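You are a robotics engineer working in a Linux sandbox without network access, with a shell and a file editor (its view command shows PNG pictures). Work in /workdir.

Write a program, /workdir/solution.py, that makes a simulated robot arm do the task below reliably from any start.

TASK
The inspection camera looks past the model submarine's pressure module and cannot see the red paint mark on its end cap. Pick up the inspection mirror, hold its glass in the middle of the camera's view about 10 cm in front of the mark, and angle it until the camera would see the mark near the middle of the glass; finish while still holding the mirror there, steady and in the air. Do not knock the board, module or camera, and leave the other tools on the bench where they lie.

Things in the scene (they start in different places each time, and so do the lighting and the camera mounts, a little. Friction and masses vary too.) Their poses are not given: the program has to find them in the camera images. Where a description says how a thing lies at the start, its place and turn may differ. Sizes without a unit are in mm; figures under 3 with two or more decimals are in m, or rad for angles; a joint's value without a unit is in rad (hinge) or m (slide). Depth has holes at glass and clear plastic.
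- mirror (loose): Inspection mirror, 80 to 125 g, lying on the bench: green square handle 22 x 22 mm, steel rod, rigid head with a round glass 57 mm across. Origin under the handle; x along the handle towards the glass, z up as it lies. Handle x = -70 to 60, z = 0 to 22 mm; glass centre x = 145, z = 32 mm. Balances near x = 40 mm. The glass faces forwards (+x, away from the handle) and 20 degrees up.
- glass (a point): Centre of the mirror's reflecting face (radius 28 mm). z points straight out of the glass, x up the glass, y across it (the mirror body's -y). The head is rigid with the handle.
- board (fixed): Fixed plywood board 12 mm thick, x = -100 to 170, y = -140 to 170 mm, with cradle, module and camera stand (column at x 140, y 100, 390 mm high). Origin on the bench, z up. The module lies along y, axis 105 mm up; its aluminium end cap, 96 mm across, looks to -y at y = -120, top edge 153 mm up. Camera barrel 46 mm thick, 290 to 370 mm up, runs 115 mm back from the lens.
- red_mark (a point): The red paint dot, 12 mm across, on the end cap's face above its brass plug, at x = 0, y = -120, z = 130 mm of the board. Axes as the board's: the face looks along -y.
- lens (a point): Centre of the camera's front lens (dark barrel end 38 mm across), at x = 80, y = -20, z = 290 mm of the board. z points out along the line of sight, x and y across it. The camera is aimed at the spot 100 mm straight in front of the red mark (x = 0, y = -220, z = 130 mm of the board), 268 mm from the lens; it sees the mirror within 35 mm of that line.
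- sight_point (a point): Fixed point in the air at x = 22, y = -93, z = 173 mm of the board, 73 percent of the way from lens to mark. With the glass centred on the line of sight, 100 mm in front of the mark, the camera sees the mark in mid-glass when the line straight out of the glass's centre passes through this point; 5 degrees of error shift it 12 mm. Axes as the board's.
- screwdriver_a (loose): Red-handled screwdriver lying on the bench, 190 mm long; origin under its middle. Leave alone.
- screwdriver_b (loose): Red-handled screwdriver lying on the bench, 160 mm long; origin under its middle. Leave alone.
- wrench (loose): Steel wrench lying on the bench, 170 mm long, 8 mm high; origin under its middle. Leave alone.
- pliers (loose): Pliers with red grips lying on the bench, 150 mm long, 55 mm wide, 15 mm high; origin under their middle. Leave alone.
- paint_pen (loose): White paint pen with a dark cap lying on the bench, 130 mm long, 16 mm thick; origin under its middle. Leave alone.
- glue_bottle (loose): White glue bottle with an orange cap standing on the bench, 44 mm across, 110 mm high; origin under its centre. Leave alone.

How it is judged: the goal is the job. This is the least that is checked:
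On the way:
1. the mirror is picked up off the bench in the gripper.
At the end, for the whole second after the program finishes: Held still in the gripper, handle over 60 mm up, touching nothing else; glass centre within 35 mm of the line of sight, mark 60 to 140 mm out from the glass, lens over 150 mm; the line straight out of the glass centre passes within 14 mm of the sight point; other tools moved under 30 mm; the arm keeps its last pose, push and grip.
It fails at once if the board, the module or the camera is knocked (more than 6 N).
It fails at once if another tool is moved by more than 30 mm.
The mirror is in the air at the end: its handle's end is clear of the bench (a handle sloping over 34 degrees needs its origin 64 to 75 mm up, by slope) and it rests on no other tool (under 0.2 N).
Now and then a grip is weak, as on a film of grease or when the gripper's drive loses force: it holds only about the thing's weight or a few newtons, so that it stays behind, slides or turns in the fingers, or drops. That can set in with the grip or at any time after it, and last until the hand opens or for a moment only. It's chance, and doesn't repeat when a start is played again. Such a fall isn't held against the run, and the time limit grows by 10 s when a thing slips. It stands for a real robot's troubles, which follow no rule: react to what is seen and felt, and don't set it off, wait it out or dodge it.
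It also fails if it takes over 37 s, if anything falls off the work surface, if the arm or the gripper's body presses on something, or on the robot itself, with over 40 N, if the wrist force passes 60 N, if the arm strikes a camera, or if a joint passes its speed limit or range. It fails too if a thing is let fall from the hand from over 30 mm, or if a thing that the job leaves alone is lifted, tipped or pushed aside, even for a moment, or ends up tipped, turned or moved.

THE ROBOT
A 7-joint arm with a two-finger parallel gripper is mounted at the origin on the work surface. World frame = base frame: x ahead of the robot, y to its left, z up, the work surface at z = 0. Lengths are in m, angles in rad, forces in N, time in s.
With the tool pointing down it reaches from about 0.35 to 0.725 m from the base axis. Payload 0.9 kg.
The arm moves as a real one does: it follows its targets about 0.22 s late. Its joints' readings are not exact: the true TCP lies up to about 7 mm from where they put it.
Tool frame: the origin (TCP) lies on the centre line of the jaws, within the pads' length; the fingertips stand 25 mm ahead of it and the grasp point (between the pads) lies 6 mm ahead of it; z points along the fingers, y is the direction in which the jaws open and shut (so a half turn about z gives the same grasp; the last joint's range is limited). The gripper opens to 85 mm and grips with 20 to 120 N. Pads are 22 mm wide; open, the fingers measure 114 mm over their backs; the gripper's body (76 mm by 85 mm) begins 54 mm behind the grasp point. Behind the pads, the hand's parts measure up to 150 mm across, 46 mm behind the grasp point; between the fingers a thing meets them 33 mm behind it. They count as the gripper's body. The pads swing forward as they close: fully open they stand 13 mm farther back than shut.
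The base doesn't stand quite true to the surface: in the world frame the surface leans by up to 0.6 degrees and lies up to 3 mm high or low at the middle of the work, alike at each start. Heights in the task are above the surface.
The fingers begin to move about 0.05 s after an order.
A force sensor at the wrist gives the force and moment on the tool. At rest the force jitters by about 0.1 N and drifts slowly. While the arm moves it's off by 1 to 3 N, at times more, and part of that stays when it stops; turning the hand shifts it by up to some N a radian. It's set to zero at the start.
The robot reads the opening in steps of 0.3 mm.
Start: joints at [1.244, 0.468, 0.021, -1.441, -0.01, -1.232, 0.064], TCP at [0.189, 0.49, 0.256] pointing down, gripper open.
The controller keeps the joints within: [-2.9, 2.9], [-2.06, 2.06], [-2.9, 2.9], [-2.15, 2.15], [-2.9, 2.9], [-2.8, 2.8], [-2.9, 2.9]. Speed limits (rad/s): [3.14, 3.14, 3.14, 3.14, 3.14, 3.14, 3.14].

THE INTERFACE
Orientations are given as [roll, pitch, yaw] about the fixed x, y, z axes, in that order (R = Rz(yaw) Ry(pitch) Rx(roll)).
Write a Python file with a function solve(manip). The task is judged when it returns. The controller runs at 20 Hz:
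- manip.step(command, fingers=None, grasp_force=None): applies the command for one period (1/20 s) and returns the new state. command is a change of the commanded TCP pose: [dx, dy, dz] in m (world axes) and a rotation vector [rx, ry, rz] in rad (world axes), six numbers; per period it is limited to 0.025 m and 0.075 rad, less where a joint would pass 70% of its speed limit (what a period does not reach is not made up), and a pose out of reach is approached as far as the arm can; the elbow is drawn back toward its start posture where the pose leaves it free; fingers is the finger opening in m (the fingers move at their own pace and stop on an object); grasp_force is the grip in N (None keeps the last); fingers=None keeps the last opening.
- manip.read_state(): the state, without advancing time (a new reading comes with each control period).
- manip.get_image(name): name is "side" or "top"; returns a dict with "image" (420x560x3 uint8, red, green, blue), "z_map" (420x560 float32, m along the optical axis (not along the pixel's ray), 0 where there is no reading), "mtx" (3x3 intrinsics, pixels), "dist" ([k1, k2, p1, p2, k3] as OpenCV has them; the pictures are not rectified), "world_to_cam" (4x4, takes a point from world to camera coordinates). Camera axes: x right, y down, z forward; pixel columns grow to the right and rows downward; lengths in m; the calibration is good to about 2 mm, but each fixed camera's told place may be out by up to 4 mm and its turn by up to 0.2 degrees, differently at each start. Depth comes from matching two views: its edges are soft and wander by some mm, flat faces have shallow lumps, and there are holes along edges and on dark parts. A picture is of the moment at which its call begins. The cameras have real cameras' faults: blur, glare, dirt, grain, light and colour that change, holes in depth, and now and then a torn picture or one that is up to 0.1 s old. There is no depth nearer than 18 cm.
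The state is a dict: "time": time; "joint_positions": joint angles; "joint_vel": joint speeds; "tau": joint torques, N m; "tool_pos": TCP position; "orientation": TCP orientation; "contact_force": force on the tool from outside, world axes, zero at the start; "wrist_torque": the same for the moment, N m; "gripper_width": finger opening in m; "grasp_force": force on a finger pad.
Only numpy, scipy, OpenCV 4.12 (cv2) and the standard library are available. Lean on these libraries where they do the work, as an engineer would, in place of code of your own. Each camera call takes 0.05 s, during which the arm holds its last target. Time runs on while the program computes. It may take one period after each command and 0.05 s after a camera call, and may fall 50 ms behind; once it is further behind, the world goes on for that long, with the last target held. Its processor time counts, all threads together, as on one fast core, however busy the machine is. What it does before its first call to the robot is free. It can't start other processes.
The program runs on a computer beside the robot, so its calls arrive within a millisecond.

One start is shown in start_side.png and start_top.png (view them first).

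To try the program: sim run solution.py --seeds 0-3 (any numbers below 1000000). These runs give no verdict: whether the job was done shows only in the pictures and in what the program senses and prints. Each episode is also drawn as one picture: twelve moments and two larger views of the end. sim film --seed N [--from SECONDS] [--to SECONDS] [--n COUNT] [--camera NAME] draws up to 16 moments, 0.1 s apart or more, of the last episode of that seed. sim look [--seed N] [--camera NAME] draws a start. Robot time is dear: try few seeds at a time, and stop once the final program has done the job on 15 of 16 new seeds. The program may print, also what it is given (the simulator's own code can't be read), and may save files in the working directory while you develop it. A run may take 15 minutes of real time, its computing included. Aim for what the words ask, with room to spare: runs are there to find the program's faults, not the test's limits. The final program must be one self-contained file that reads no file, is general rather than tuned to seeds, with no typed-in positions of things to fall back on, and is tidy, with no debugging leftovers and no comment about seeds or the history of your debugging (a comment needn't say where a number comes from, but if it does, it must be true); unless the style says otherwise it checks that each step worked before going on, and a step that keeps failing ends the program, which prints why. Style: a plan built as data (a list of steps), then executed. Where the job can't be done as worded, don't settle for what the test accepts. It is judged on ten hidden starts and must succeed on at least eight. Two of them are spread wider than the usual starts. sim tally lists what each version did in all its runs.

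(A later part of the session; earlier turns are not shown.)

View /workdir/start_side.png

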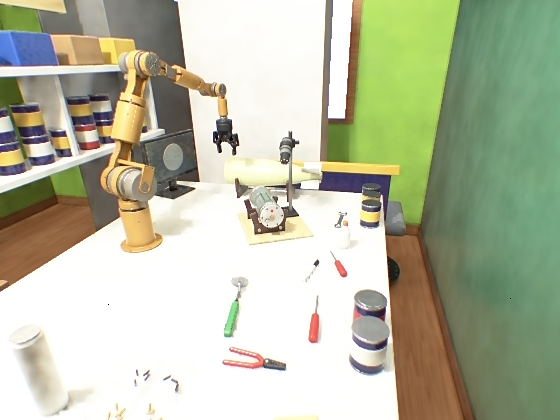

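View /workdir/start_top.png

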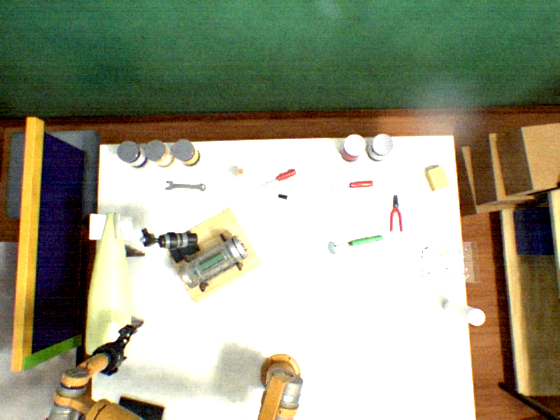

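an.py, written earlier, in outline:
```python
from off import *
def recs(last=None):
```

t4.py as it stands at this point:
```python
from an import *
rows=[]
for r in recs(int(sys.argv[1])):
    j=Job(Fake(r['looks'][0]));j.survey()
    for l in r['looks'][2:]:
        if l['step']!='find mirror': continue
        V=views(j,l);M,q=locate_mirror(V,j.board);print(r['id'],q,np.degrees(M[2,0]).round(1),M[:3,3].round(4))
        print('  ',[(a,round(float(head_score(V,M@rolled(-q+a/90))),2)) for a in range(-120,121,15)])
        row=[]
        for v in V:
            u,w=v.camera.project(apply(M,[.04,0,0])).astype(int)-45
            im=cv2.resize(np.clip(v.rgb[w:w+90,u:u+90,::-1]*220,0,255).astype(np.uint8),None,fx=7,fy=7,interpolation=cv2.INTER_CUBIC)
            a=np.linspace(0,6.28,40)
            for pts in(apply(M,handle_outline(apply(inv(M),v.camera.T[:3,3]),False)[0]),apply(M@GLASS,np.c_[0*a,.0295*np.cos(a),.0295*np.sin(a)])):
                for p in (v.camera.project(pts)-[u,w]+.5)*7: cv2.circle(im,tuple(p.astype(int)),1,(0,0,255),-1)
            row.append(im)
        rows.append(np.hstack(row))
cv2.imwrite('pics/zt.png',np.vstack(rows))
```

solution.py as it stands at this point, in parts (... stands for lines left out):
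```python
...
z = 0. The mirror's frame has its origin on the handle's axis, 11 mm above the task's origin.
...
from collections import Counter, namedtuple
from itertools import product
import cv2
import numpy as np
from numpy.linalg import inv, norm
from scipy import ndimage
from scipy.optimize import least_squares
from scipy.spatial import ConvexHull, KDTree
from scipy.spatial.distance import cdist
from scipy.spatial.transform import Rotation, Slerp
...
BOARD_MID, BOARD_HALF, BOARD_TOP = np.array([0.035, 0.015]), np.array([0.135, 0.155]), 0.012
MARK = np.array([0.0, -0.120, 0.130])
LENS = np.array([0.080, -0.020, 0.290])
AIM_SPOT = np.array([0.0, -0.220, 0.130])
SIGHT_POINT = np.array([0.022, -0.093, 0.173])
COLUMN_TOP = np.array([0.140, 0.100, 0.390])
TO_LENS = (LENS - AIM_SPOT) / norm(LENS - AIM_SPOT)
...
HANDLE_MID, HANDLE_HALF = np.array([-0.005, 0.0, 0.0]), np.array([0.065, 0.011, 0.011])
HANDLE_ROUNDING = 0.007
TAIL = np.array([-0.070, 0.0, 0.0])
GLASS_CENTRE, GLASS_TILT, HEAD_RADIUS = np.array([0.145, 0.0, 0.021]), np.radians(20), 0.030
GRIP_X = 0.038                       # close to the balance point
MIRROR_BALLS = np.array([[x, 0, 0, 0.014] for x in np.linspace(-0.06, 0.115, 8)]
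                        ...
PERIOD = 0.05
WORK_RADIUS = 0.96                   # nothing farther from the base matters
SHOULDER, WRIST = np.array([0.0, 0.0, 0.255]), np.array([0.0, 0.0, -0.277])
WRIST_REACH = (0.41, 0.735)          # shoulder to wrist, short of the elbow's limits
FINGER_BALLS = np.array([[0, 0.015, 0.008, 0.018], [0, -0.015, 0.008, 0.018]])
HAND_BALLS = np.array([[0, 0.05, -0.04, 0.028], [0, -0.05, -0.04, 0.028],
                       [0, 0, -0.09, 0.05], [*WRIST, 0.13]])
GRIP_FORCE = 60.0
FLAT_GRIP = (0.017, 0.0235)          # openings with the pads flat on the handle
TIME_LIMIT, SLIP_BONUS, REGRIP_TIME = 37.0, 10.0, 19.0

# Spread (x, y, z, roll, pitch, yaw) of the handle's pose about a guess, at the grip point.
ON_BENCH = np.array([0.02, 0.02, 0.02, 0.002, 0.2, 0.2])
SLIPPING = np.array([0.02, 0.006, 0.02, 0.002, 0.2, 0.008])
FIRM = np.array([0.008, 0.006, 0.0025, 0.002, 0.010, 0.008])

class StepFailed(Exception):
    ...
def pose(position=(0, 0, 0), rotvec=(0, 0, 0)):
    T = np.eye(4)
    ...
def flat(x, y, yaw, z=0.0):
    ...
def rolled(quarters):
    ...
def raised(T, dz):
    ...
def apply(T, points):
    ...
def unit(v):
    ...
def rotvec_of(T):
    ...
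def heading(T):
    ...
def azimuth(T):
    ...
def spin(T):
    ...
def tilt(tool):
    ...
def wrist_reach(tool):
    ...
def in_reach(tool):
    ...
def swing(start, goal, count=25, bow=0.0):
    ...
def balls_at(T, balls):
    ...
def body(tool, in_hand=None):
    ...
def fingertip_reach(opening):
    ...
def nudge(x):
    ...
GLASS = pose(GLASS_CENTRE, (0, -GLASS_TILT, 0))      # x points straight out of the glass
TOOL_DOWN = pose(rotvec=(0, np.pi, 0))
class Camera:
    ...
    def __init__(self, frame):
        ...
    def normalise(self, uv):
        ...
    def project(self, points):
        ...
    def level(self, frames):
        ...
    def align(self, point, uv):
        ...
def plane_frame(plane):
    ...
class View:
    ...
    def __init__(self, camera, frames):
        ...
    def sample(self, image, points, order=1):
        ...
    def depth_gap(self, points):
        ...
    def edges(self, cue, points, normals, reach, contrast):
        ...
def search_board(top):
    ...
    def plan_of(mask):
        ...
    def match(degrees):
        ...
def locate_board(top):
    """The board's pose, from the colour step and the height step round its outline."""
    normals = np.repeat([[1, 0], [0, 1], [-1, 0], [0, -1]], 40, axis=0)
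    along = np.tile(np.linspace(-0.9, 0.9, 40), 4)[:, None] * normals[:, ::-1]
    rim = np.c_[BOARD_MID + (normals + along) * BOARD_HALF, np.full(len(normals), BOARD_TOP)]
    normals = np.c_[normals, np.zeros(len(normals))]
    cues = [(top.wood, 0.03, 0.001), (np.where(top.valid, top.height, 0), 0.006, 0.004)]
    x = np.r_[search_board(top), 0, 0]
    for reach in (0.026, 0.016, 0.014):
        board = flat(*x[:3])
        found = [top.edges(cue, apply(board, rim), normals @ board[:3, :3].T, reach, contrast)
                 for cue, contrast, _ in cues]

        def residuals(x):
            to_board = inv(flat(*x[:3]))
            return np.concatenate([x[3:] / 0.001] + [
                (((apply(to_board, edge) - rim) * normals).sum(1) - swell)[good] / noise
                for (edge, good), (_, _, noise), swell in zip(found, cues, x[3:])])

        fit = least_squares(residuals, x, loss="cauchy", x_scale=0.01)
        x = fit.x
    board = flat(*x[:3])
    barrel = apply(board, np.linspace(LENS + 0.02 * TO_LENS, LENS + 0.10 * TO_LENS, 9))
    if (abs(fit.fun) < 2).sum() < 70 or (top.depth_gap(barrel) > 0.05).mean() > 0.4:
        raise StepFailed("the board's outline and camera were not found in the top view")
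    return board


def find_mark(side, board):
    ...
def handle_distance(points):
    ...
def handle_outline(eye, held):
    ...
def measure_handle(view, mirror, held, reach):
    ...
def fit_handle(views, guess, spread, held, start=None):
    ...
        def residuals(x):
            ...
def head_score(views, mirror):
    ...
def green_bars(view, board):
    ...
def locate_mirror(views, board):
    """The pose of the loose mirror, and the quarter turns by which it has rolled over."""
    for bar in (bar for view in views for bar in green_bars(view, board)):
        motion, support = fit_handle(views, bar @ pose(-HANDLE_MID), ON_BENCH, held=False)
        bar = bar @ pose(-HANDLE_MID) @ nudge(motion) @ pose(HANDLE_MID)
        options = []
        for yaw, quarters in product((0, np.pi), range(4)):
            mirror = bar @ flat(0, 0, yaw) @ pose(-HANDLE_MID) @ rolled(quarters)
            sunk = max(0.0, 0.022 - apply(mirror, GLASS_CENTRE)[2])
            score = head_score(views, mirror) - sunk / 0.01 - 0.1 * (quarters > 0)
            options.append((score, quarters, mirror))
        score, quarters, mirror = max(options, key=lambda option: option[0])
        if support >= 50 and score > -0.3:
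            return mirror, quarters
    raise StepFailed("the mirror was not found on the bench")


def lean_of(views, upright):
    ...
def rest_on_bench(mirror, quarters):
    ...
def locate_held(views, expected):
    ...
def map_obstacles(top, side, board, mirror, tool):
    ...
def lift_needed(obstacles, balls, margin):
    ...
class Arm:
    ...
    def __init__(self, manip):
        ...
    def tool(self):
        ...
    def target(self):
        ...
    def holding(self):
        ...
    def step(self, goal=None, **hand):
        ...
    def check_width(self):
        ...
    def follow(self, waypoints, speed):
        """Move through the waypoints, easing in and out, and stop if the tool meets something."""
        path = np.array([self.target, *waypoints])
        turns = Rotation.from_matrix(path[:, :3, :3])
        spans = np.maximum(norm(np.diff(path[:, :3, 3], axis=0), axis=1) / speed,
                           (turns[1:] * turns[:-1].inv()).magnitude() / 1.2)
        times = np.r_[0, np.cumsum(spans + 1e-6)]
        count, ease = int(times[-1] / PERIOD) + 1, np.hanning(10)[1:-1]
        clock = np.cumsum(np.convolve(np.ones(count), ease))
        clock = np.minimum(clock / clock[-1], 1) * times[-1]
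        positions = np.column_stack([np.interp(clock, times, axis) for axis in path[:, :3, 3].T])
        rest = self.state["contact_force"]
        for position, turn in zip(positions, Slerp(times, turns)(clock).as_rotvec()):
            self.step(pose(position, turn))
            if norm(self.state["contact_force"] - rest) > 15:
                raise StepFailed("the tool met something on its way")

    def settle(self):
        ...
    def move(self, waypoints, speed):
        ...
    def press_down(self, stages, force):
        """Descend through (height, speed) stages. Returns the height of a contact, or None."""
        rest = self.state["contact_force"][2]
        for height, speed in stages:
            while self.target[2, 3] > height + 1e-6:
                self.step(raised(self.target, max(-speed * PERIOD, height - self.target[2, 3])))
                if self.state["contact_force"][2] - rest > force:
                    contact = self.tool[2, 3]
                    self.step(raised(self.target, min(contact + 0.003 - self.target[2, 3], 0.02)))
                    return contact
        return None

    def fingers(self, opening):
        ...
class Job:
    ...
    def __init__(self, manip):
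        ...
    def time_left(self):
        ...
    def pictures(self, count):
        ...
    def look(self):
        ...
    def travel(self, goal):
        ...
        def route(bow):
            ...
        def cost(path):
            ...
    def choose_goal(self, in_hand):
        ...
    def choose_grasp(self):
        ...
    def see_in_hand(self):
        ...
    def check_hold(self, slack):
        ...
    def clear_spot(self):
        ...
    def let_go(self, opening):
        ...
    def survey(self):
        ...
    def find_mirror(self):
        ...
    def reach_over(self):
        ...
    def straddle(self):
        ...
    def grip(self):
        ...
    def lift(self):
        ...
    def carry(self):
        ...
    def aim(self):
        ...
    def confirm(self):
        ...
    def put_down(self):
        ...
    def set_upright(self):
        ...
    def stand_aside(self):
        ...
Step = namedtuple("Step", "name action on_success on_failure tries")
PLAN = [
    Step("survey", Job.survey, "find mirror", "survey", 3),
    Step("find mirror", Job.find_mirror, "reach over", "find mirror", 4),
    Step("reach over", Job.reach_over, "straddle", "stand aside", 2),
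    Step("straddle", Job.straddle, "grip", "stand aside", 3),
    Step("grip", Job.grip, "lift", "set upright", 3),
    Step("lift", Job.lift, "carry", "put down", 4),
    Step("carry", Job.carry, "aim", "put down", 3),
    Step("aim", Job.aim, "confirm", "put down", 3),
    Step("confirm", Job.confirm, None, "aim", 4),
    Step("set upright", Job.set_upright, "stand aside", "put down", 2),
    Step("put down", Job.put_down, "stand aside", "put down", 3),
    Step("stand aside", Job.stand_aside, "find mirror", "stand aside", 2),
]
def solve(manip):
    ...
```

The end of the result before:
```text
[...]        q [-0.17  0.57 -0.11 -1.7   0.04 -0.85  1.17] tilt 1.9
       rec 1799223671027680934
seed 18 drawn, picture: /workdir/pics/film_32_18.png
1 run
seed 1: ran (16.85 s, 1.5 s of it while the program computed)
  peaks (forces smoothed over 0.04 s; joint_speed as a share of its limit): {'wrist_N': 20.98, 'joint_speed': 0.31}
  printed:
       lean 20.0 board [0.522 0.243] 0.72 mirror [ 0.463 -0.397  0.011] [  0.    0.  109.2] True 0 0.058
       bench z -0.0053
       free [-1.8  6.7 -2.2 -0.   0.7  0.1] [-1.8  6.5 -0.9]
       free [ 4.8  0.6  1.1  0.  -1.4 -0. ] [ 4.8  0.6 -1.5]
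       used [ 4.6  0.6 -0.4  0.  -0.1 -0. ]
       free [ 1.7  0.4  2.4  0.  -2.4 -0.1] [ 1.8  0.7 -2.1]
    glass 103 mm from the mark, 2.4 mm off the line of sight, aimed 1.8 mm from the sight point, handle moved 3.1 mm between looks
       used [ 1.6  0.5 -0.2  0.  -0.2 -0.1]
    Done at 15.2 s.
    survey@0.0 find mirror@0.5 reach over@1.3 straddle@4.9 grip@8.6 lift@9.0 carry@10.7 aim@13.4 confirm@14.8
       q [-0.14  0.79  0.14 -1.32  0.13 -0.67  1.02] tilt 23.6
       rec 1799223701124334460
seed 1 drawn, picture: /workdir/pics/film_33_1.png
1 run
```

```bash
cd /workdir; cat > t5.py <<'E'
from an import *
for r in recs(2):
  if r['id']=='1799223671027680934':
    for t,c,s in r['log']:
        if 9.2<s['time']<10.0 or 18.2<s['time']<19: print(t,round(s['time'],2),c[2,3].round(4),s['tool_pos'][2].round(4),s['contact_force'].round(1),round(s['gripper_width'],4),round(s['grasp_force'],1))
ims=[]
for r in recs():
    l=r['looks'][0];C={n:Camera(l[n][0]) for n in('top','side')};pl=[C[n].level(l[n]) for n in C];V=[View(C[n],l[n]) for n in C];B=locate_board(V[0]);m=find_mark(V[1],B);p=C['side'].project(apply(B,MARK))
    j=Job(Fake(l));j.survey();o=[]
    for k in r['looks']:
        if k['step']=='confirm':
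            j.arm.state=k['state'];j.arm.bench=k['bench'];o=(apply(nudge(locate_held(views(j,k),j.arm.tool@r['gripped'])),TAIL)-TAIL)*1e3
    print(r['id'][-6:],B[:2,3].round(3),(m-p).round(2),np.round(pl,4).ravel(),np.round(o,1))
    u,w=p.astype(int)-[20,14];im=cv2.resize(np.clip(V[1].rgb[w:w+40,u:u+40,::-1]*220,0,255).astype(np.uint8),None,fx=8,fy=8,interpolation=cv2.INTER_CUBIC)
    cv2.drawMarker(im,tuple(((m-[u,w]+.5)*8).astype(int)),(0,255,0),0,9);a=np.linspace(0,6.28,40)
    for q in (j.cameras['side'].project(apply(B,np.c_[.048*np.cos(a),-.12+0*a,.105+.048*np.sin(a)]))-[u,w]+.5)*8: cv2.circle(im,tuple(q.astype(int)),1,(255,0,0),-1)
    cv2.putText(im,r['id'][-6:],(5,15),0,.5,(0,0,255));ims.append(im)
ims+=[ims[0]*0]*(-len(ims)%5);cv2.imwrite('pics/zt.png',np.vstack([np.hstack(ims[i:i+5]) for i in range(0,len(ims),5)]))
E
python3 t5.py
```

View /workdir/pics/zt.png

View /workdir/pics/film_31_10.png

```text
grip 9.25 0.0257 0.0262 [ 0.3 -0.  -0.2] 0.052 0.0
grip 9.3 0.0257 0.0262 [0.5 0.  0. ] 0.0447 0.0
grip 9.35 0.0257 0.0261 [ 0.4 -0.1 -0. ] 0.0374 0.0
grip 9.4 0.0257 0.0261 [ 0.3 -0.1  0. ] 0.0298 0.0
grip 9.45 0.0257 0.026 [1.2 0.9 1.7] 0.0222 1.5
grip 9.5 0.0257 0.0262 [-0.4  2.5 15.5] 0.0206 62.8
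grip 9.55 0.0257 0.0262 [-0.5  2.5 16.4] 0.0206 63.0
lift 9.6 0.0259 0.0262 [-0.8  2.7 18.6] 0.0206 63.3
lift 9.65 0.0271 0.0262 [-1.   2.8 16.2] 0.0206 63.0
lift 9.7 0.0299 0.0261 [0.1 0.5 6.4] 0.0206 61.9
lift 9.75 0.0349 0.0259 [-0.1  0.1 -0.9] 0.0217 20.1
put down 9.8 0.0349 0.0263 [ 0.7  0.1 -0.8] 0.022 4.0
put down 9.85 0.0349 0.0278 [ 0.3  0.7 -0.3] 0.022 2.4
put down 9.9 0.0349 0.0299 [0.6 0.1 0.4] 0.022 2.1
put down 9.95 0.0349 0.0317 [0.7 0.1 0.2] 0.022 2.0
straddle 18.23 0.0255 0.0251 [ 0.2 -0.2  0.4] 0.058 0.0
straddle 18.27 0.0255 0.0254 [ 0.2 -0.3 -0.1] 0.058 0.0
straddle 18.32 0.0255 0.0255 [ 0.4 -0.1 -0.2] 0.058 0.0
grip 18.38 0.0255 0.0257 [ 0.3 -0.1 -0.1] 0.058 0.0
grip 18.43 0.0255 0.0257 [ 0.4 -0.2 -0.1] 0.052 0.0
grip 18.48 0.0255 0.0258 [ 0.4 -0.  -0. ] 0.0447 0.0
grip 18.52 0.0255 0.0259 [ 0.5 -0.1  0.1] 0.0374 0.0
grip 18.57 0.0255 0.0259 [ 0.2 -0.3  0. ] 0.0298 0.0
grip 18.62 0.0255 0.0259 [ 0.6 -0.   1. ] 0.0222 1.0
grip 18.68 0.0255 0.0263 [ 0.1 -0.2 -0.2] 0.0206 61.5
grip 18.73 0.0255 0.0263 [ 0.9 -0.7 -0.9] 0.0206 61.5
lift 18.77 0.0257 0.0263 [ 0.2 -0.2 -0.7] 0.0206 61.5
lift 18.82 0.0268 0.0263 [ 0.5 -0.2 -0.8] 0.0206 61.5
lift 18.88 0.0294 0.0263 [ 0.3 -0.1 -1.2] 0.0206 61.5
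lift 18.93 0.0339 0.0264 [ 0.3 -0.2 -1.5] 0.0206 61.5
lift 18.98 0.0404 0.0271 [ 0.5  0.2 -1.4] 0.0206 61.5
441675 [0.537 0.139] [-0.63  0.  ] [ 0.0072 -0.0016 -0.011   0.0083 -0.0004 -0.0011] [-2.9  0.1  4.8]
185455 [0.417 0.163] [-0.81  0.16] [ 0.0078 -0.0014 -0.0013  0.0053 -0.0037 -0.0032] [ 1.7  1.6 -2.5]
065638 [0.451 0.298] [-0.62  0.3 ] [ 0.0096 -0.0025 -0.011   0.0078 -0.0016 -0.0009] [-0.7 -1.1 -0.2]
278559 [0.38  0.229] [ 1.29 -0.29] [ 0.0093 -0.0056 -0.0065  0.0107 -0.003  -0.0047] [ 2.4  3.1 -1.7]
271126 [0.429 0.273] [ 1.06 -0.05] [ 0.005  -0.0024 -0.0049  0.0078 -0.0005 -0.0003] [-0.2  4.1  0.3]
910126 [0.408 0.214] [-2.03 -1.22] [ 0.0078 -0.0022  0.0017  0.0048  0.0013 -0.0038] [-1.7 -3.3 -0. ]
659554 [0.367 0.239] [-2.52  0.44] [ 0.0092 -0.0001  0.0006  0.0066 -0.002  -0.0001] [-0.8 -3.4 -2.5]
690557 [0.382 0.233] [-1.5 -0. ] [ 0.0099 -0.0025 -0.0019  0.0063 -0.002   0.0016] [-3.9 -2.5 -0.4]
169137 [0.446 0.199] [ 1.12 -0.31] [ 0.0085 -0.0043 -0.0016  0.0088 -0.0057 -0.0068] [ 4.3  0.  -2. ]
337731 [0.419 0.093] [-0.03 -0.24] [ 0.0058 -0.0001  0.0007  0.0068 -0.0026 -0.0051] [ 2.7  1.1 -2. ]
105173 [0.474 0.066] [ 0.2  -0.13] [ 0.0055 -0.0002  0.0035  0.0082 -0.0032 -0.0071] [ 0.5  3.8 -1.2]
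921267 [0.503 0.118] [-0.12  0.11] [ 0.0069 -0.0029 -0.0013  0.0083 -0.0037 -0.0075] [ 0.5  0.8 -0.2]
026621 [0.48  0.052] [-0.24 -0.02] [ 0.0088 -0.0047 -0.0052  0.0093 -0.0025 -0.005 ] [-3.6  3.6 -0.1]
680934 [0.398 0.161] [-0.57  0.07] [ 0.009   0.0002 -0.0056  0.0079  0.0011  0.0016] [ 0.3 -0.3 -5.6]
334460 [0.522 0.243] [1.27 0.92] [ 0.0064  0.0015 -0.0005  0.0054 -0.0016 -0.0025] [ 1.8  0.7 -2.1]
```

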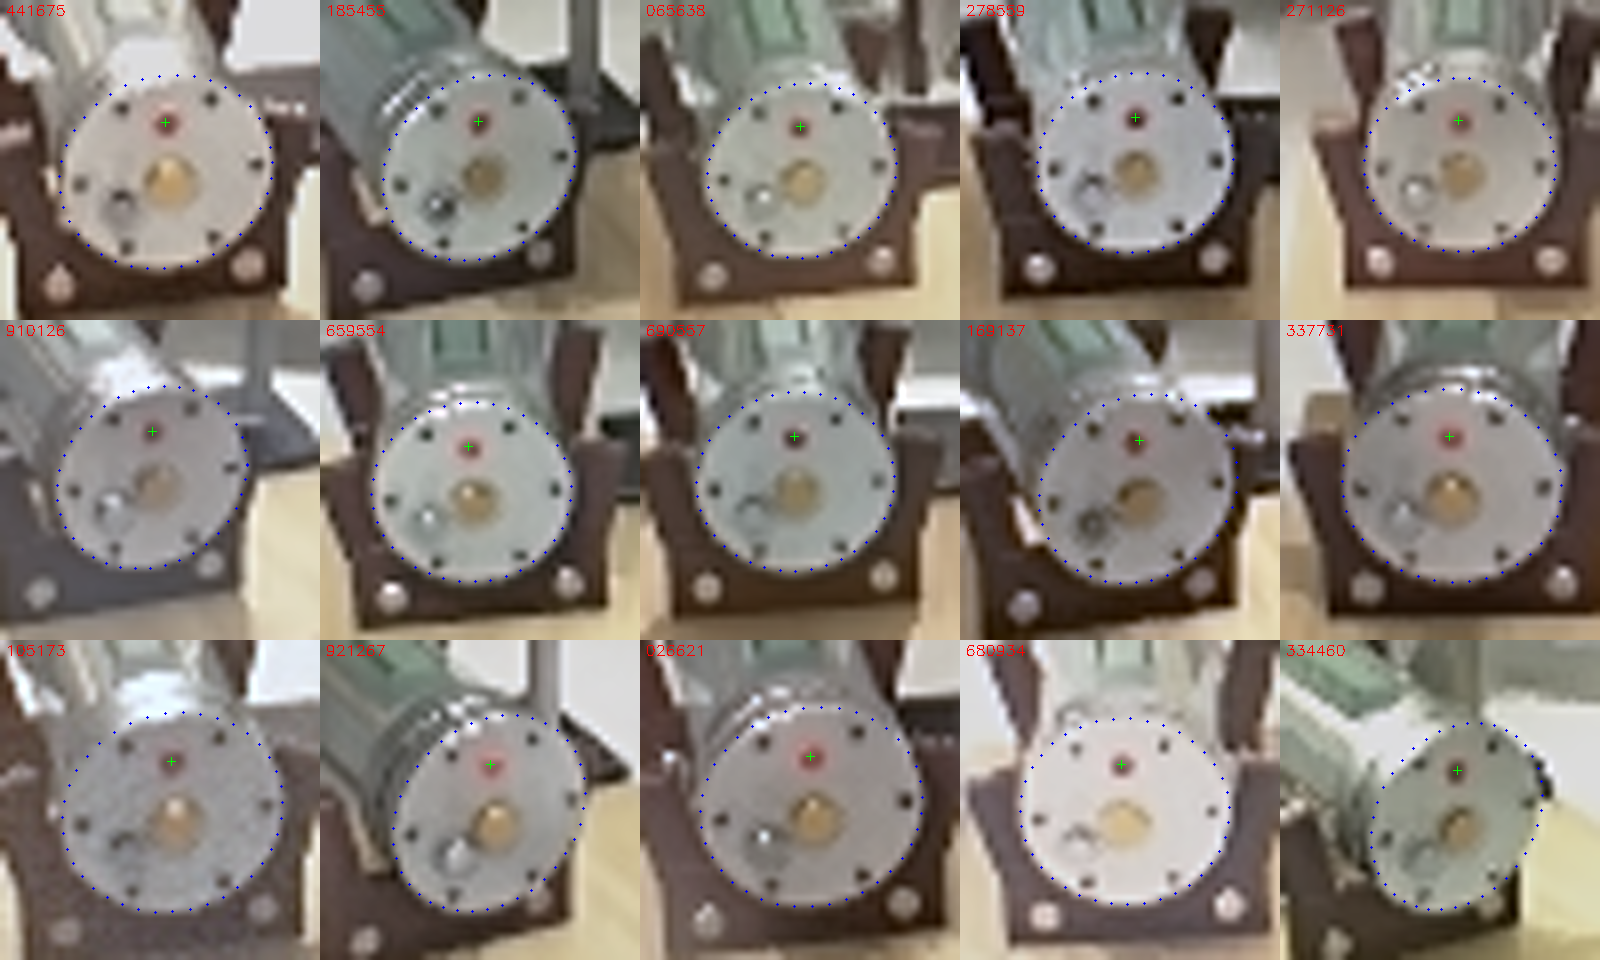

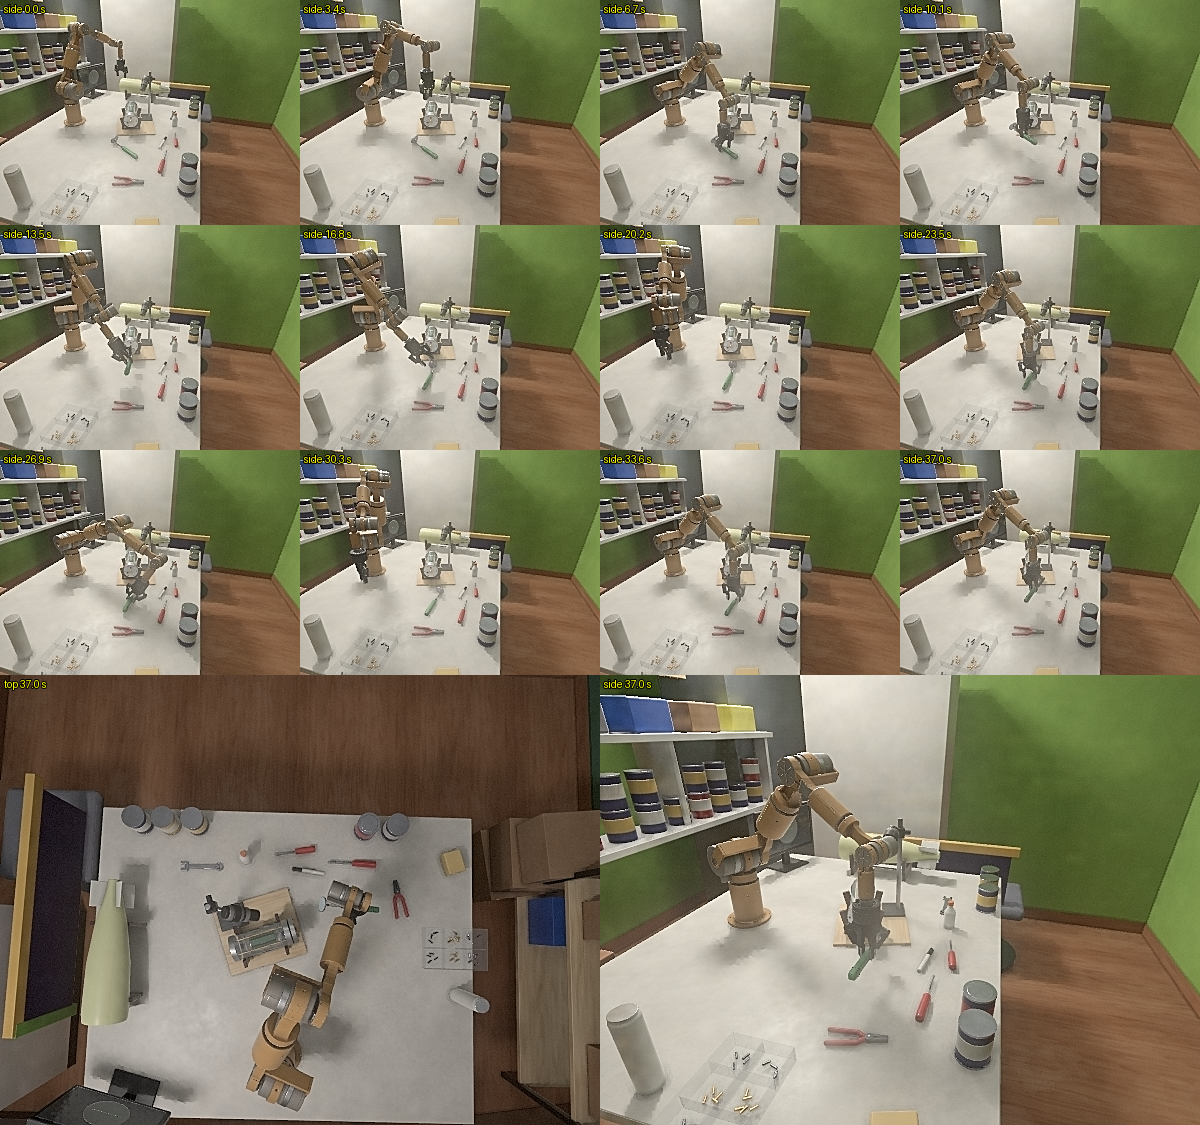

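```bash
cd /workdir; cat > e5.py <<'E'
exec(open('ed.py').read())
rep('''        rest = self.state["contact_force"]
''','''        rest = norm(self.state["contact_force"])
''')
rep('''norm(self.state["contact_force"] - rest) > 15''','''norm(self.state["contact_force"]) > rest + 15''')
rep("37.0, 10.0, 19.0","37.0, 10.0, 20.0")
open('solution.py','w').write(s)
E
python3 e5.py; cat > t6.py <<'E'
from an import *
import types
s=open('solution.py').read()
s=s.replace("    if (abs(fit.fun) < 2).sum() < 70","    DBG.append(int((abs(fit.fun)<2).sum()))\n    if (abs(fit.fun) < 2).sum() < 70").replace("        if support >= 50 and","        DBG.append((support,round(float(score),2)))\n        if support >= 50 and")
S=types.ModuleType('S');S.DBG=[];exec(s,S.__dict__)
rng=np.random.default_rng(0)
def deg(d,g,n,c):
    return dict(d,**{k:[dict(f,image=np.clip(f['image']*g*np.array(c)+rng.normal(0,n,f['image'].shape),0,255).astype(np.uint8)) for f in d[k]] for k in('top','side')})
for d in load()+[r['looks'][0] for r in recs()]:
    o=[];ref=None
    for a in((1,0,1),(1.3,2,1),(.5,7,1),(1,3,(1.15,1,.8)),(1,3,(.85,1.05,1.1))):
        S.DBG.clear()
        try:
            j=S.Job(Fake(deg(d,*a)));j.survey();j.find_mirror()
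            x=np.r_[apply(j.board,SIGHT_POINT),apply(j.mirror,[.038,0,0]),heading(j.mirror),j.cameras['side'].T[:3,3]];ref=x if ref is None else ref;e=x-ref
            o.append('%s b%.1f m%.1f %.1f s%.1f'%(S.DBG,norm(e[:3])*1e3,norm(e[3:6])*1e3,np.degrees(e[6]),norm(e[7:])*1e3))
        except S.StepFailed as e: o.append('FAIL %s %s'%(S.DBG,e))
    print(' | '.join(o))
E
OMP_NUM_THREADS=1 python3 t6.py
```

```bash
cd /workdir; sed -n 1,135p solution.py; echo ...; sed -n '/^class Job/,$p' solution.py; awk 'length>105{print FILENAME": "FNR": "length}' solution.py
```

```text
[238, (147, 0.78)] b0.0 m0.0 0.0 s0.0 | [238, (146, 0.76)] b0.4 m0.5 -0.1 s0.9 | FAIL [219, (47, -0.5), (43, -0.21), (37, -0.99)] the mirror was not found on the bench | [233, (146, 0.8)] b0.2 m0.3 0.2 s0.6 | [233, (146, 0.77)] b0.1 m0.6 0.0 s0.6
[262, (148, 0.93)] b0.0 m0.0 0.0 s0.0 | [240, (37, -0.02), (148, 0.91)] b1.5 m0.7 -0.2 s1.2 | FAIL [236, (31, 0.02), (32, 0.12), (23, -0.48)] the mirror was not found on the bench | [250, (7, -0.85), (148, 0.93)] b0.4 m0.8 -0.1 s1.4 | [260, (148, 0.94)] b0.3 m0.4 0.1 s0.7
[264, (144, 0.99)] b0.0 m0.0 0.0 s0.0 | [218, (135, 0.97)] b1.3 m1.5 -0.0 s0.7 | FAIL [243, (33, -0.83), (37, -0.72), (32, 0.08), (45, -0.64)] the mirror was not found on the bench | [253, (134, 0.83)] b0.5 m4.2 -0.4 s3.6 | [250, (140, 0.94)] b1.0 m0.3 -0.7 s0.5
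[242, (148, 0.86)] b0.0 m0.0 0.0 s0.0 | [215, (148, 0.87)] b2.3 m0.8 0.4 s2.5 | FAIL [215, (34, -0.5), (29, -0.3), (35, -0.37)] the mirror was not found on the bench | [232, (139, 0.85)] b0.4 m0.5 0.1 s0.7 | [232, (145, 0.86)] b0.5 m0.2 -0.0 s0.2
[230, (148, 0.92)] b0.0 m0.0 0.0 s0.0 | [169, (125, 0.66)] b3.0 m1.8 -0.7 s3.4 | FAIL [201, (34, -0.09), (30, -0.03)] the mirror was not found on the bench | [213, (137, 0.91)] b1.8 m0.4 0.2 s1.5 | [199, (146, 0.91)] b0.7 m0.8 0.1 s0.9
[269, (148, 0.83)] b0.0 m0.0 0.0 s0.0 | [271, (148, 0.81)] b1.6 m0.7 -0.1 s2.2 | FAIL [258, (30, -0.11), (38, -0.17), (51, -0.87)] the mirror was not found on the bench | [269, (147, 0.88)] b0.1 m1.4 -0.5 s1.3 | [271, (148, 0.85)] b0.1 m0.3 -0.2 s0.3
[230, (148, 0.92)] b0.0 m0.0 0.0 s0.0 | [168, (125, 0.67)] b3.2 m2.0 -0.7 s3.7 | FAIL [206, (38, -0.39), (27, -0.01), (39, -0.89)] the mirror was not found on the bench | [214, (135, 0.92)] b2.0 m0.3 0.1 s1.3 | [194, (145, 0.9)] b0.9 m1.1 0.1 s0.9
[272, (148, 0.96)] b0.0 m0.0 0.0 s0.0 | [267, (148, 0.95)] b0.6 m0.9 -0.3 s0.6 | FAIL [249, (37, -1.0), (31, -0.28)] the mirror was not found on the bench | [271, (1, -0.95), (30, -0.32), (148, 0.95)] b0.1 m0.3 0.0 s0.5 | [270, (148, 0.96)] b0.0 m0.6 -0.1 s0.6
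[250, (148, 0.94)] b0.0 m0.0 0.0 s0.0 | [235, (147, 0.96)] b1.3 m0.5 0.3 s1.1 | FAIL [229, (27, -0.58), (40, -0.79), (28, -0.99)] the mirror was not found on the bench | [243, (0, -0.87), (148, 0.96)] b0.1 m1.0 0.0 s2.1 | [247, (148, 0.96)] b0.2 m0.3 0.2 s0.6
[239, (147, 0.8)] b0.0 m0.0 0.0 s0.0 | [241, (146, 0.8)] b0.1 m0.3 0.0 s1.1 | [217, (55, 0.05)] b0.4 m234.7 -10.9 s3.8 | [238, (147, 0.81)] b0.2 m0.2 0.2 s0.9 | [240, (146, 0.84)] b0.2 m1.5 -0.3 s1.3
[141, (148, 0.88)] b0.0 m0.0 0.0 s0.0 | [131, (110, 0.86)] b0.9 m0.5 0.3 s1.1 | FAIL [160, (26, -0.25), (17, -0.39)] the mirror was not found on the bench | [159, (148, 0.74)] b1.3 m2.3 0.4 s2.0 | [133, (148, 0.86)] b0.9 m0.6 -0.1 s0.3
[168, (148, 0.84)] b0.0 m0.0 0.0 s0.0 | [147, (139, 0.86)] b1.7 m1.7 0.4 s1.7 | FAIL [166, (37, -0.97), (41, -0.8), (36, -0.37)] the mirror was not found on the bench | [165, (146, 0.84)] b1.4 m0.4 0.0 s1.2 | [161, (148, 0.82)] b0.3 m0.5 -0.3 s0.6
[252, (145, 0.93)] b0.0 m0.0 0.0 s0.0 | [227, (145, 0.89)] b1.5 m1.8 -0.3 s1.3 | [240, (42, -0.33), (43, -0.31), (61, -0.29)] b0.4 m230.1 -247.7 s1.5 | [242, (147, 0.93)] b0.3 m0.8 -0.3 s0.9 | [252, (145, 0.93)] b0.1 m1.0 -0.0 s2.0
[247, (148, 0.88)] b0.0 m0.0 0.0 s0.0 | [247, (148, 0.93)] b0.3 m0.5 -0.2 s0.5 | FAIL [223, (42, -0.58), (44, 0.22), (38, -0.31)] the mirror was not found on the bench | [249, (148, 0.94)] b0.1 m0.8 -0.1 s1.8 | [248, (148, 0.93)] b0.1 m0.6 0.1 s0.7
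[262, (148, 0.93)] b0.0 m0.0 0.0 s0.0 | [243, (148, 0.91)] b1.3 m0.8 -0.3 s1.2 | FAIL [239, (41, -0.98), (46, -0.84), (33, -0.89)] the mirror was not found on the bench | [251, (7, -0.85), (148, 0.93)] b0.9 m0.9 0.0 s1.2 | [261, (148, 0.93)] b0.1 m0.3 -0.0 s0.1
[285, (145, 0.94)] b0.0 m0.0 0.0 s0.0 | [283, (146, 0.94)] b0.4 m0.8 -0.2 s0.7 | FAIL [266, (28, -0.72), (19, 0.09)] the mirror was not found on the bench | [283, (8, -1.0), (144, 0.93)] b0.1 m0.2 -0.2 s0.6 | [286, (147, 0.94)] b0.1 m0.9 0.0 s0.6
[281, (148, 0.84)] b0.0 m0.0 0.0 s0.0 | [272, (148, 0.8)] b1.5 m0.8 -0.2 s1.2 | FAIL [268, (21, -0.3), (15, -0.28), (52, -0.74)] the mirror was not found on the bench | [278, (20, -0.87), (136, 0.85)] b1.4 m0.8 0.4 s2.0 | [280, (148, 0.85)] b1.0 m0.5 -0.3 s1.1
[271, (148, 0.92)] b0.0 m0.0 0.0 s0.0 | [270, (148, 0.91)] b0.9 m1.0 0.7 s0.9 | FAIL [243, (38, -0.55), (38, -0.08), (46, -0.86)] the mirror was not found on the bench | [269, (148, 0.93)] b1.2 m1.1 0.3 s1.0 | [271, (148, 0.91)] b0.2 m0.3 0.0 s0.5
[265, (147, 0.97)] b0.0 m0.0 0.0 s0.0 | [259, (148, 0.97)] b1.5 m0.4 -0.0 s0.6 | FAIL [246, (18, -0.3), (18, -0.3)] the mirror was not found on the bench | [262, (0, -0.95), (146, 0.97)] b0.4 m0.7 0.1 s1.1 | [265, (145, 0.97)] b0.0 m0.6 -0.1 s0.3
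[203, (148, 0.88)] b0.0 m0.0 0.0 s0.0 | [163, (144, 0.76)] b2.7 m1.9 -0.1 s3.1 | FAIL [206, (39, 0.16), (28, -0.2), (38, -0.97)] the mirror was not found on the bench | [211, (147, 0.84)] b0.3 m0.3 -0.2 s1.1 | [200, (148, 0.82)] b1.0 m1.0 0.1 s1.7
[264, (144, 0.99)] b0.0 m0.0 0.0 s0.0 | [220, (135, 0.97)] b1.3 m1.3 -0.1 s0.5 | FAIL [250, (29, -0.76), (30, -0.08), (47, 0.32), (40, 0.13)] the mirror was not found on the bench | [251, (139, 0.87)] b0.6 m1.4 -0.1 s2.1 | [246, (142, 0.97)] b0.9 m1.3 -0.5 s0.7
```

```text
"""Pick up the inspection mirror and hold it so that the inspection camera sees the red mark.

Poses are 4x4 matrices in the bench frame: the robot's base frame, levelled so that the bench is
z = 0. The mirror's frame has its origin on the handle's axis, 11 mm above the task's origin.
The job is the list PLAN at the end of the file.
"""
from collections import Counter, namedtuple
from itertools import product

import cv2
import numpy as np
from numpy.linalg import inv, norm
from scipy import ndimage
from scipy.optimize import least_squares
from scipy.spatial import ConvexHull, KDTree
from scipy.spatial.distance import cdist
from scipy.spatial.transform import Rotation, Slerp

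# The board and what stands on it, in the board's frame.
BOARD_MID, BOARD_HALF, BOARD_TOP = np.array([0.035, 0.015]), np.array([0.135, 0.155]), 0.012
MARK = np.array([0.0, -0.120, 0.130])
LENS = np.array([0.080, -0.020, 0.290])
AIM_SPOT = np.array([0.0, -0.220, 0.130])
SIGHT_POINT = np.array([0.022, -0.093, 0.173])
COLUMN_TOP = np.array([0.140, 0.100, 0.390])
TO_LENS = (LENS - AIM_SPOT) / norm(LENS - AIM_SPOT)

# The mirror, in its own frame.
HANDLE_MID, HANDLE_HALF = np.array([-0.005, 0.0, 0.0]), np.array([0.065, 0.011, 0.011])
HANDLE_ROUNDING = 0.007
TAIL = np.array([-0.070, 0.0, 0.0])
GLASS_CENTRE, GLASS_TILT, HEAD_RADIUS = np.array([0.145, 0.0, 0.021]), np.radians(20), 0.030
GRIP_X = 0.038                       # close to the balance point
MIRROR_BALLS = np.array([[x, 0, 0, 0.014] for x in np.linspace(-0.06, 0.115, 8)]
                        + [[*GLASS_CENTRE, HEAD_RADIUS]])

# The robot. Balls (x, y, z, radius) in the tool frame stand for its parts.
PERIOD = 0.05
WORK_RADIUS = 0.96                   # nothing farther from the base matters
SHOULDER, WRIST = np.array([0.0, 0.0, 0.255]), np.array([0.0, 0.0, -0.277])
WRIST_REACH = (0.41, 0.735)          # shoulder to wrist, short of the elbow's limits
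FINGER_BALLS = np.array([[0, 0.015, 0.008, 0.018], [0, -0.015, 0.008, 0.018]])
HAND_BALLS = np.array([[0, 0.05, -0.04, 0.028], [0, -0.05, -0.04, 0.028],
                       [0, 0, -0.09, 0.05], [*WRIST, 0.13]])
GRIP_FORCE = 60.0
FLAT_GRIP = (0.017, 0.0235)          # openings with the pads flat on the handle
TIME_LIMIT, SLIP_BONUS, REGRIP_TIME = 37.0, 10.0, 20.0

# Spread (x, y, z, roll, pitch, yaw) of the handle's pose about a guess, at the grip point.
ON_BENCH = np.array([0.02, 0.02, 0.02, 0.002, 0.2, 0.2])
SLIPPING = np.array([0.02, 0.006, 0.02, 0.002, 0.2, 0.008])
FIRM = np.array([0.008, 0.006, 0.0025, 0.002, 0.010, 0.008])


class StepFailed(Exception):
    """A step's check did not pass; the message says why."""


# ---------------------------------------------------------------- geometry

def pose(position=(0, 0, 0), rotvec=(0, 0, 0)):
    T = np.eye(4)
    T[:3, :3], T[:3, 3] = Rotation.from_rotvec(rotvec).as_matrix(), position
    return T


def flat(x, y, yaw, z=0.0):
    return pose((x, y, z), (0, 0, yaw))


def rolled(quarters):
    return pose(rotvec=(quarters * np.pi / 2, 0, 0))


def raised(T, dz):
    return pose((0, 0, dz)) @ T


def apply(T, points):
    return np.asarray(points, float) @ T[:3, :3].T + T[:3, 3]


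def unit(v):
    return v / norm(v, axis=-1, keepdims=True)


def rotvec_of(T):
    return Rotation.from_matrix(T[:3, :3]).as_rotvec()


def heading(T):
    return np.arctan2(T[1, 0], T[0, 0])


def azimuth(T):
    return np.arctan2(T[1, 3], T[0, 3])


def spin(T):
    """The tool's turn from the radial direction: what the last joint has to supply."""
    return (heading(T) - azimuth(T) + np.pi) % (2 * np.pi) - np.pi


def tilt(tool):
    return np.arccos(np.clip(-tool[2, 2], -1, 1))


def wrist_reach(tool):
    return norm(apply(tool, WRIST) - SHOULDER)


def in_reach(tool):
    return WRIST_REACH[0] < wrist_reach(tool) < WRIST_REACH[1]


def swing(start, goal, count=25, bow=0.0):
    """Poses round the base axis, bowed inwards, that keep the last joint off its half turn."""
    ends, share = (start, goal), np.linspace(0, 1, count)
    polar = np.linspace(*[[azimuth(T), norm(T[:2, 3]), T[2, 3], spin(T)] for T in ends], count)
    polar[:, 1] -= bow * np.sin(np.pi * share)
    lean = Rotation.from_matrix([(flat(0, 0, -heading(T)) @ T)[:3, :3] for T in ends])
    return [flat(r * np.cos(a), r * np.sin(a), a + s, z) @ pose(rotvec=v)
            for (a, r, z, s), v in zip(polar, Slerp([0, 1], lean)(share).as_rotvec())]


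def balls_at(T, balls):
    return np.c_[apply(T, balls[:, :3]), balls[:, 3]]


def body(tool, in_hand=None):
    """Balls that enclose the hand and, if its pose in the hand is given, the mirror."""
    hand = balls_at(tool, np.vstack([FINGER_BALLS, HAND_BALLS]))
    return hand if in_hand is None else np.vstack([hand, balls_at(tool @ in_hand, MIRROR_BALLS)])


...
class Job:
    """What is known about the scene, and the steps of the plan."""

    def __init__(self, manip):
        self.manip, self.arm = manip, Arm(manip)
        self.deadline = TIME_LIMIT
        self.cameras = {}
        self.board = self.obstacles = None
        self.bench_doubt = 0.012         # how far the bench may be above where it is thought to be
        self.home = None                 # where the mirror lay at the start
        self.mirror = None               # where it lay when last found
        self.quarters = 0                # quarter turns by which it had rolled over
        self.lean = 0.0                  # its roll, if it lay on an edge of the handle
        self.on_bench = True             # False if it lay on something else
        self.grasp = self.opening = None
        self.gripped = None              # the mirror in the tool frame, as gripped
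        self.in_hand = None              # the same, as last seen
        self.in_sight = False            # whether that last look found it
        self.goal = None                 # where the mirror is to be held
        self.tail = None                 # the handle's end in the tool frame, when last aimed

    # Helpers of the steps.

    def time_left(self):
        return self.deadline - self.arm.state["time"]

    def pictures(self, count):
        frames = {"top": [], "side": []}
        for _, name in product(range(count), frames):
            frames[name].append(self.manip.get_image(name))
        self.arm.state = self.manip.read_state()
        return frames

    def look(self):
        return [View(self.cameras[name], frames) for name, frames in self.pictures(4).items()]

    def travel(self, goal):
        """Swing to the goal by the shortest route that clears the obstacles and stays in reach."""
        holding = self.arm.holding
        in_hand, margin, speed = (self.in_hand, 0.025, 0.28) if holding else (None, 0.045, 0.45)

        def route(bow):
            path = swing(self.arm.target, goal, bow=bow)
            lifts = [max(0, lift_needed(self.obstacles, body(T, in_hand), margin)) for T in path]
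            profile = np.vstack([list(enumerate(ndimage.maximum_filter1d(lifts, 3))),
                                 [[0, -1], [len(path) - 1, -1]]])
            crest = profile[np.sort(ConvexHull(profile).vertices)[:-2]]
            return [*map(raised, path, np.interp(range(len(path)), *crest.T)), goal]

        def cost(path):
            reach = np.array([wrist_reach(T) for T in path])
            length = norm(np.diff([T[:3, 3] for T in [self.arm.target, *path]], axis=0), axis=1).sum()
            return length + 3 * abs(reach - np.clip(reach, *WRIST_REACH)).sum()

        self.arm.move(min(map(route, (0.0, 0.07, 0.14)), key=cost), speed)

    def choose_goal(self, in_hand):
        """A mirror pose that shows the mark, with the tool as upright as reach and room allow.

        The mirror may turn about the line out of its glass, and move up the line of sight.
        """
        options = []
        for shift in (0.0, 0.012, 0.024):
            centre = AIM_SPOT + shift * TO_LENS
            x, y, z = unit(SIGHT_POINT - centre)
            glass = self.board @ flat(*centre[:2], np.arctan2(y, x), centre[2])
            glass = glass @ pose(rotvec=(0, -np.arcsin(z), 0))
            for roll in np.radians(np.arange(-180, 180, 5)):
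                mirror = glass @ pose(rotvec=(roll, 0, 0)) @ inv(GLASS)
                tool = mirror @ inv(in_hand)
                underside = apply(mirror, [0, 0, -HANDLE_HALF[2]])
                if in_reach(tool) and tilt(tool) < 1.1 and underside[2] > 0.075:
                    options.append((tilt(tool) + 25 * shift, mirror, tool))
        options.sort(key=lambda option: option[0])
        for margin, (_, mirror, tool) in product((0.015, 0.006), options):
            if lift_needed(self.obstacles, body(tool, in_hand), margin) <= 0:
                return mirror
        raise StepFailed("no pose that shows the mark is free and within reach")

    def choose_grasp(self):
        """The place on the handle, opening and half turn that leave the hand most room."""
        bar = self.mirror @ rolled(-self.quarters)
        tip_clearance = 0.0035 if self.on_bench else 0.007
        height = fingertip_reach(2 * HANDLE_HALF[1]) - HANDLE_HALF[2] + tip_clearance
        x, y, z = apply(inv(bar), self.obstacles).T
        options = []
        for back, opening in product((0, 0.01, 0.02, 0.035, 0.05), (0.058, 0.050, 0.042)):
            grasp = bar @ pose((GRIP_X - back, 0, height)) @ TOOL_DOWN
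            tips = apply(inv(self.board) @ grasp, [[0, side * (opening / 2 + 0.008), 0.025] for side in (-1, 1)])
            on_board = (abs(tips[:, :2] - BOARD_MID) < BOARD_HALF + 0.012).all(1) & (tips[:, 2] < BOARD_TOP)
            if not on_board.any() and lift_needed(self.obstacles, balls_at(grasp, HAND_BALLS), 0.005) <= 0:
                in_way = (abs(x - GRIP_X + back) < 0.020) & (abs(y) < opening / 2 + 0.024) & (z > -0.008)
                options.append((in_way.sum() + 100 * (back - opening), opening, grasp))
        if not options:
            raise StepFailed("there is no room for the hand round the handle")
        _, self.opening, grasp = min(options, key=lambda option: option[0])
        carry = self.choose_goal(inv(grasp) @ self.mirror) @ inv(self.mirror)
        self.grasp = min((grasp, grasp @ flat(0, 0, np.pi)),
                         key=lambda T: max(abs(spin(T)), abs(spin(carry @ T))))

    def see_in_hand(self):
        """Update the mirror's pose in the hand. Returns its slip; up to 1 is the cameras' own error."""
        views, tool = self.look(), self.arm.tool
        bar = self.gripped @ rolled(-self.quarters)
        motion = locate_held(views, tool @ bar)
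        self.in_sight = motion is not None
        if not self.in_sight:
            raise StepFailed("the handle cannot be seen in the hand")
        doubt = (1 if self.on_bench else 2) * (1 + 1.5 * np.sin(tilt(tool)))
        along, _, up = apply(nudge(motion), TAIL) - TAIL
        slip = max(abs(motion[4]) / 0.075, abs(up) / (0.006 * doubt), abs(along) / 0.016)
        loose = np.clip(slip - 1, 0, 1) ** 2
        spread = (1 - loose) * FIRM * [1, 1, doubt, 1, 1, 1] + loose * SLIPPING
        motion, _ = fit_handle(views, tool @ bar, spread, held=True, start=motion)
        self.in_hand = bar @ nudge(motion) @ rolled(self.quarters)
        return slip

    def check_hold(self, slack):
        """Fail if the grip has slipped or gone weak, as long as there is time to redo it."""
        slip = self.see_in_hand() / slack
        self.arm.check_width()
        if slip > 2:
            self.deadline = TIME_LIMIT + SLIP_BONUS
        if self.time_left() > REGRIP_TIME:
            if slip > 1:
                raise StepFailed("the mirror has shifted in the fingers")
            if self.arm.state["grasp_force"] < GRIP_FORCE / 4:
                raise StepFailed("the grip has lost its force")

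    def clear_spot(self):
        """A tool pose that lays the held mirror on clear bench, between here and its first place."""
        home = rest_on_bench(self.home, self.quarters)
        tool = home @ inv(self.in_hand)
        lean = np.cross(tool[:3, 2], [0, 0, -1])
        if tilt(tool) > 0.5:             # the bench has to level the mirror the rest of the way
            tool[:3, :3] = pose(rotvec=unit(lean) * (tilt(tool) - 0.5))[:3, :3] @ tool[:3, :3]
        here = flat(*self.arm.tool[:2, 3], heading(self.arm.tool)) @ inv(flat(*tool[:2, 3], heading(tool)))
        for spot in swing(here @ tool, tool, count=12):
            low = np.array([ball for ball in body(spot, self.in_hand) if ball[2] < 0.06])
            if in_reach(spot) and (cdist(low[:, :2], self.obstacles[:, :2]) > low[:, 3:] + 0.035).all():
                return spot
        return tool

    def let_go(self, opening):
        if self.arm.fingers(opening) < opening - 0.004:
            raise StepFailed("the fingers did not open")

    # The steps.

    def survey(self):
        """Level the cameras on the bench, find the board and tie the side camera to the mark."""
        frames = self.pictures(5)
        self.cameras = {name: Camera(shots[0]) for name, shots in frames.items()}
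        planes = [self.cameras[name].level(shots) for name, shots in frames.items()]
        self.arm.bench = plane_frame(np.mean(planes, axis=0))
        top, side = [View(self.cameras[name], shots) for name, shots in frames.items()]
        self.board = locate_board(top)
        mark = find_mark(side, self.board)
        if mark is not None:
            side.camera.align(apply(self.board, MARK), mark)

    def find_mirror(self):
        views = self.look()
        seen, self.quarters = locate_mirror(views, self.board)
        self.lean = lean_of(views, seen @ rolled(-self.quarters))
        resting = rest_on_bench(seen, self.quarters)
        self.on_bench = self.home is None or (abs(seen - resting)[2, [0, 3]] < [0.05, 0.007]).all()
        self.mirror = resting if self.on_bench else seen
        self.obstacles = map_obstacles(*views, self.board, self.mirror, self.arm.tool)
        self.choose_grasp()
        if self.home is None:
            self.home = self.mirror

    def reach_over(self):
        self.arm.step(fingers=self.opening)
        self.travel(raised(self.grasp, 0.07))
        if abs(self.arm.state["gripper_width"] - self.opening) > 0.004:
            raise StepFailed("the fingers did not open as ordered")

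    def straddle(self):
        """Lower the fingers round the handle; by an upright one, feel for the bench's true height."""
        arm = self.arm
        arm.follow([raised(self.grasp, 0.026)], 0.15)
        if self.on_bench and self.quarters == 0:
            tips = fingertip_reach(self.opening)
            contact = arm.press_down([(tips + self.bench_doubt, 0.03), (tips - 0.018, 0.012)], force=4.0)
            if contact is None or contact > tips + self.bench_doubt + 0.001:
                self.bench_doubt = 0.012
                raise StepFailed("the fingertips did not meet the bench where it should be")
            arm.bench, self.bench_doubt = arm.bench @ pose((0, 0, contact - tips)), 0.005
        elif arm.press_down([(self.grasp[2, 3], 0.02)], force=3.5) is not None:
            raise StepFailed("the fingertips met something beside the handle")
        arm.step(self.grasp)
        arm.settle()

    def grip(self):
        width = self.arm.fingers(0.0)
        self.gripped = self.in_hand = inv(self.arm.tool) @ self.mirror
        if not FLAT_GRIP[0] < width < FLAT_GRIP[1]:
            raise StepFailed(f"the fingers closed to {width * 1000:.0f} mm, not on the handle's flats")
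        self.arm.least_width = FLAT_GRIP[0]

    def lift(self):
        self.arm.move([raised(self.arm.target, 0.10)], 0.2)
        self.check_hold(slack=1.7)

    def carry(self):
        self.goal = self.choose_goal(self.in_hand)
        self.travel(self.goal @ inv(self.in_hand))

    def aim(self):
        """Look at the handle beside the board and correct the tool's pose by what is seen."""
        self.check_hold(slack=1.0)
        self.tail = apply(self.in_hand, TAIL)
        tool = self.goal @ inv(self.in_hand)
        if norm(tool[:3, 3] - self.arm.target[:3, 3]) < 0.02:
            self.arm.move([tool], 0.05)
        else:
            self.carry()

    def confirm(self):
        self.check_hold(slack=1.2)
        creep = norm(apply(self.in_hand, TAIL) - self.tail)
        glass = inv(self.board) @ self.arm.tool @ self.in_hand @ GLASS
        miss = norm(apply(inv(glass), SIGHT_POINT)[1:])
        off_line = norm(np.cross(glass[:3, 3] - AIM_SPOT, TO_LENS))
        report = (f"glass {norm(glass[:3, 3] - MARK) * 1000:.0f} mm from the mark, "
                  f"{off_line * 1000:.1f} mm off the line of sight, aimed {miss * 1000:.1f} mm "
                  f"from the sight point, handle moved {creep * 1000:.1f} mm between looks")
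        if miss > 0.005 or off_line > 0.008 or creep > 0.004:
            raise StepFailed(report)
        print(report)

    def put_down(self):
        """Lay a mirror that is still in the hand on the bench, and let go."""
        arm = self.arm
        was_held, arm.least_width = arm.holding, None
        width = arm.fingers(0.0)
        if was_held and width < FLAT_GRIP[0]:
            self.deadline = TIME_LIMIT + SLIP_BONUS
        if width > 0.003 and arm.tool[2, 3] > self.grasp[2, 3] + 0.01:
            arm.least_width = 0.003      # it may be hanging by its rod
            spot = self.clear_spot()
            if self.in_sight and width > FLAT_GRIP[0]:
                hover = 0.015 + max(0.0, lift_needed(self.obstacles, body(spot, self.in_hand), 0.0))
            else:
                hover = max(0.015, arm.target[2, 3] - spot[2, 3])
            self.travel(raised(spot, hover))
            arm.press_down([(spot[2, 3] + 0.015, 0.04), (spot[2, 3] - 0.008, 0.018)], force=6.0)
            arm.least_width = None
        self.let_go(self.opening)

    def set_upright(self):
        """Let go of a bad grip; a handle pinched by its edges is first rolled back towards upright."""
        arm, width = self.arm, self.arm.state["gripper_width"]
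        if FLAT_GRIP[1] <= width < 0.033:
            roll = pose(rotvec=(-np.clip(self.lean, -0.5, 0.5), 0, 0))
            tool = self.mirror @ roll @ inv(self.gripped)
            arm.move([raised(arm.target, 0.010), raised(tool, 0.016)], 0.1)
            self.let_go(width + 0.012)
        else:
            self.let_go(self.opening)

    def stand_aside(self):
        """Back away and swing out of the cameras' view of the mirror."""
        arm = self.arm
        arm.follow([raised(arm.target, max(0.0, 0.12 - arm.target[2, 3]))], 0.3)
        turn = azimuth(arm.target) - 0.6
        self.travel(flat(0.44 * np.cos(turn), 0.44 * np.sin(turn), turn + spin(arm.target), 0.2)
                    @ pose(rotvec=(np.pi, 0, 0)))


# ---------------------------------------------------------------- the plan

# After a failure the plan goes on at the step named by `on_failure`, up to `tries` failures.
Step = namedtuple("Step", "name action on_success on_failure tries")

PLAN = [
    Step("survey", Job.survey, "find mirror", "survey", 3),
    Step("find mirror", Job.find_mirror, "reach over", "find mirror", 4),
    Step("reach over", Job.reach_over, "straddle", "stand aside", 2),
    Step("straddle", Job.straddle, "grip", "stand aside", 3),
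    Step("grip", Job.grip, "lift", "set upright", 3),
    Step("lift", Job.lift, "carry", "put down", 4),
    Step("carry", Job.carry, "aim", "put down", 3),
    Step("aim", Job.aim, "confirm", "put down", 3),
    Step("confirm", Job.confirm, None, "aim", 4),
    Step("set upright", Job.set_upright, "stand aside", "put down", 2),
    Step("put down", Job.put_down, "stand aside", "put down", 3),
    Step("stand aside", Job.stand_aside, "find mirror", "stand aside", 2),
]


def solve(manip):
    steps, failures, job = {step.name: step for step in PLAN}, Counter(), Job(manip)
    step = PLAN[0]
    while step is not None:
        if job.time_left() < 2.5:
            print(f"Giving up: no time is left for '{step.name}'.")
            return
        try:
            step.action(job)
            step = steps.get(step.on_success)
        except StepFailed as why:
            failures[step.name] += 1
            print(f"{job.arm.state['time']:.1f} s, {step.name} failed: {why}")
            if failures[step.name] >= step.tries:
                print(f"Giving up: '{step.name}' failed {step.tries} times.")
                return
            step = steps[step.on_failure]
    print(f"Done at {job.arm.state['time']:.1f} s.")
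solution.py: 431: 106
solution.py: 670: 113
solution.py: 671: 108
solution.py: 672: 107
solution.py: 718: 107
```

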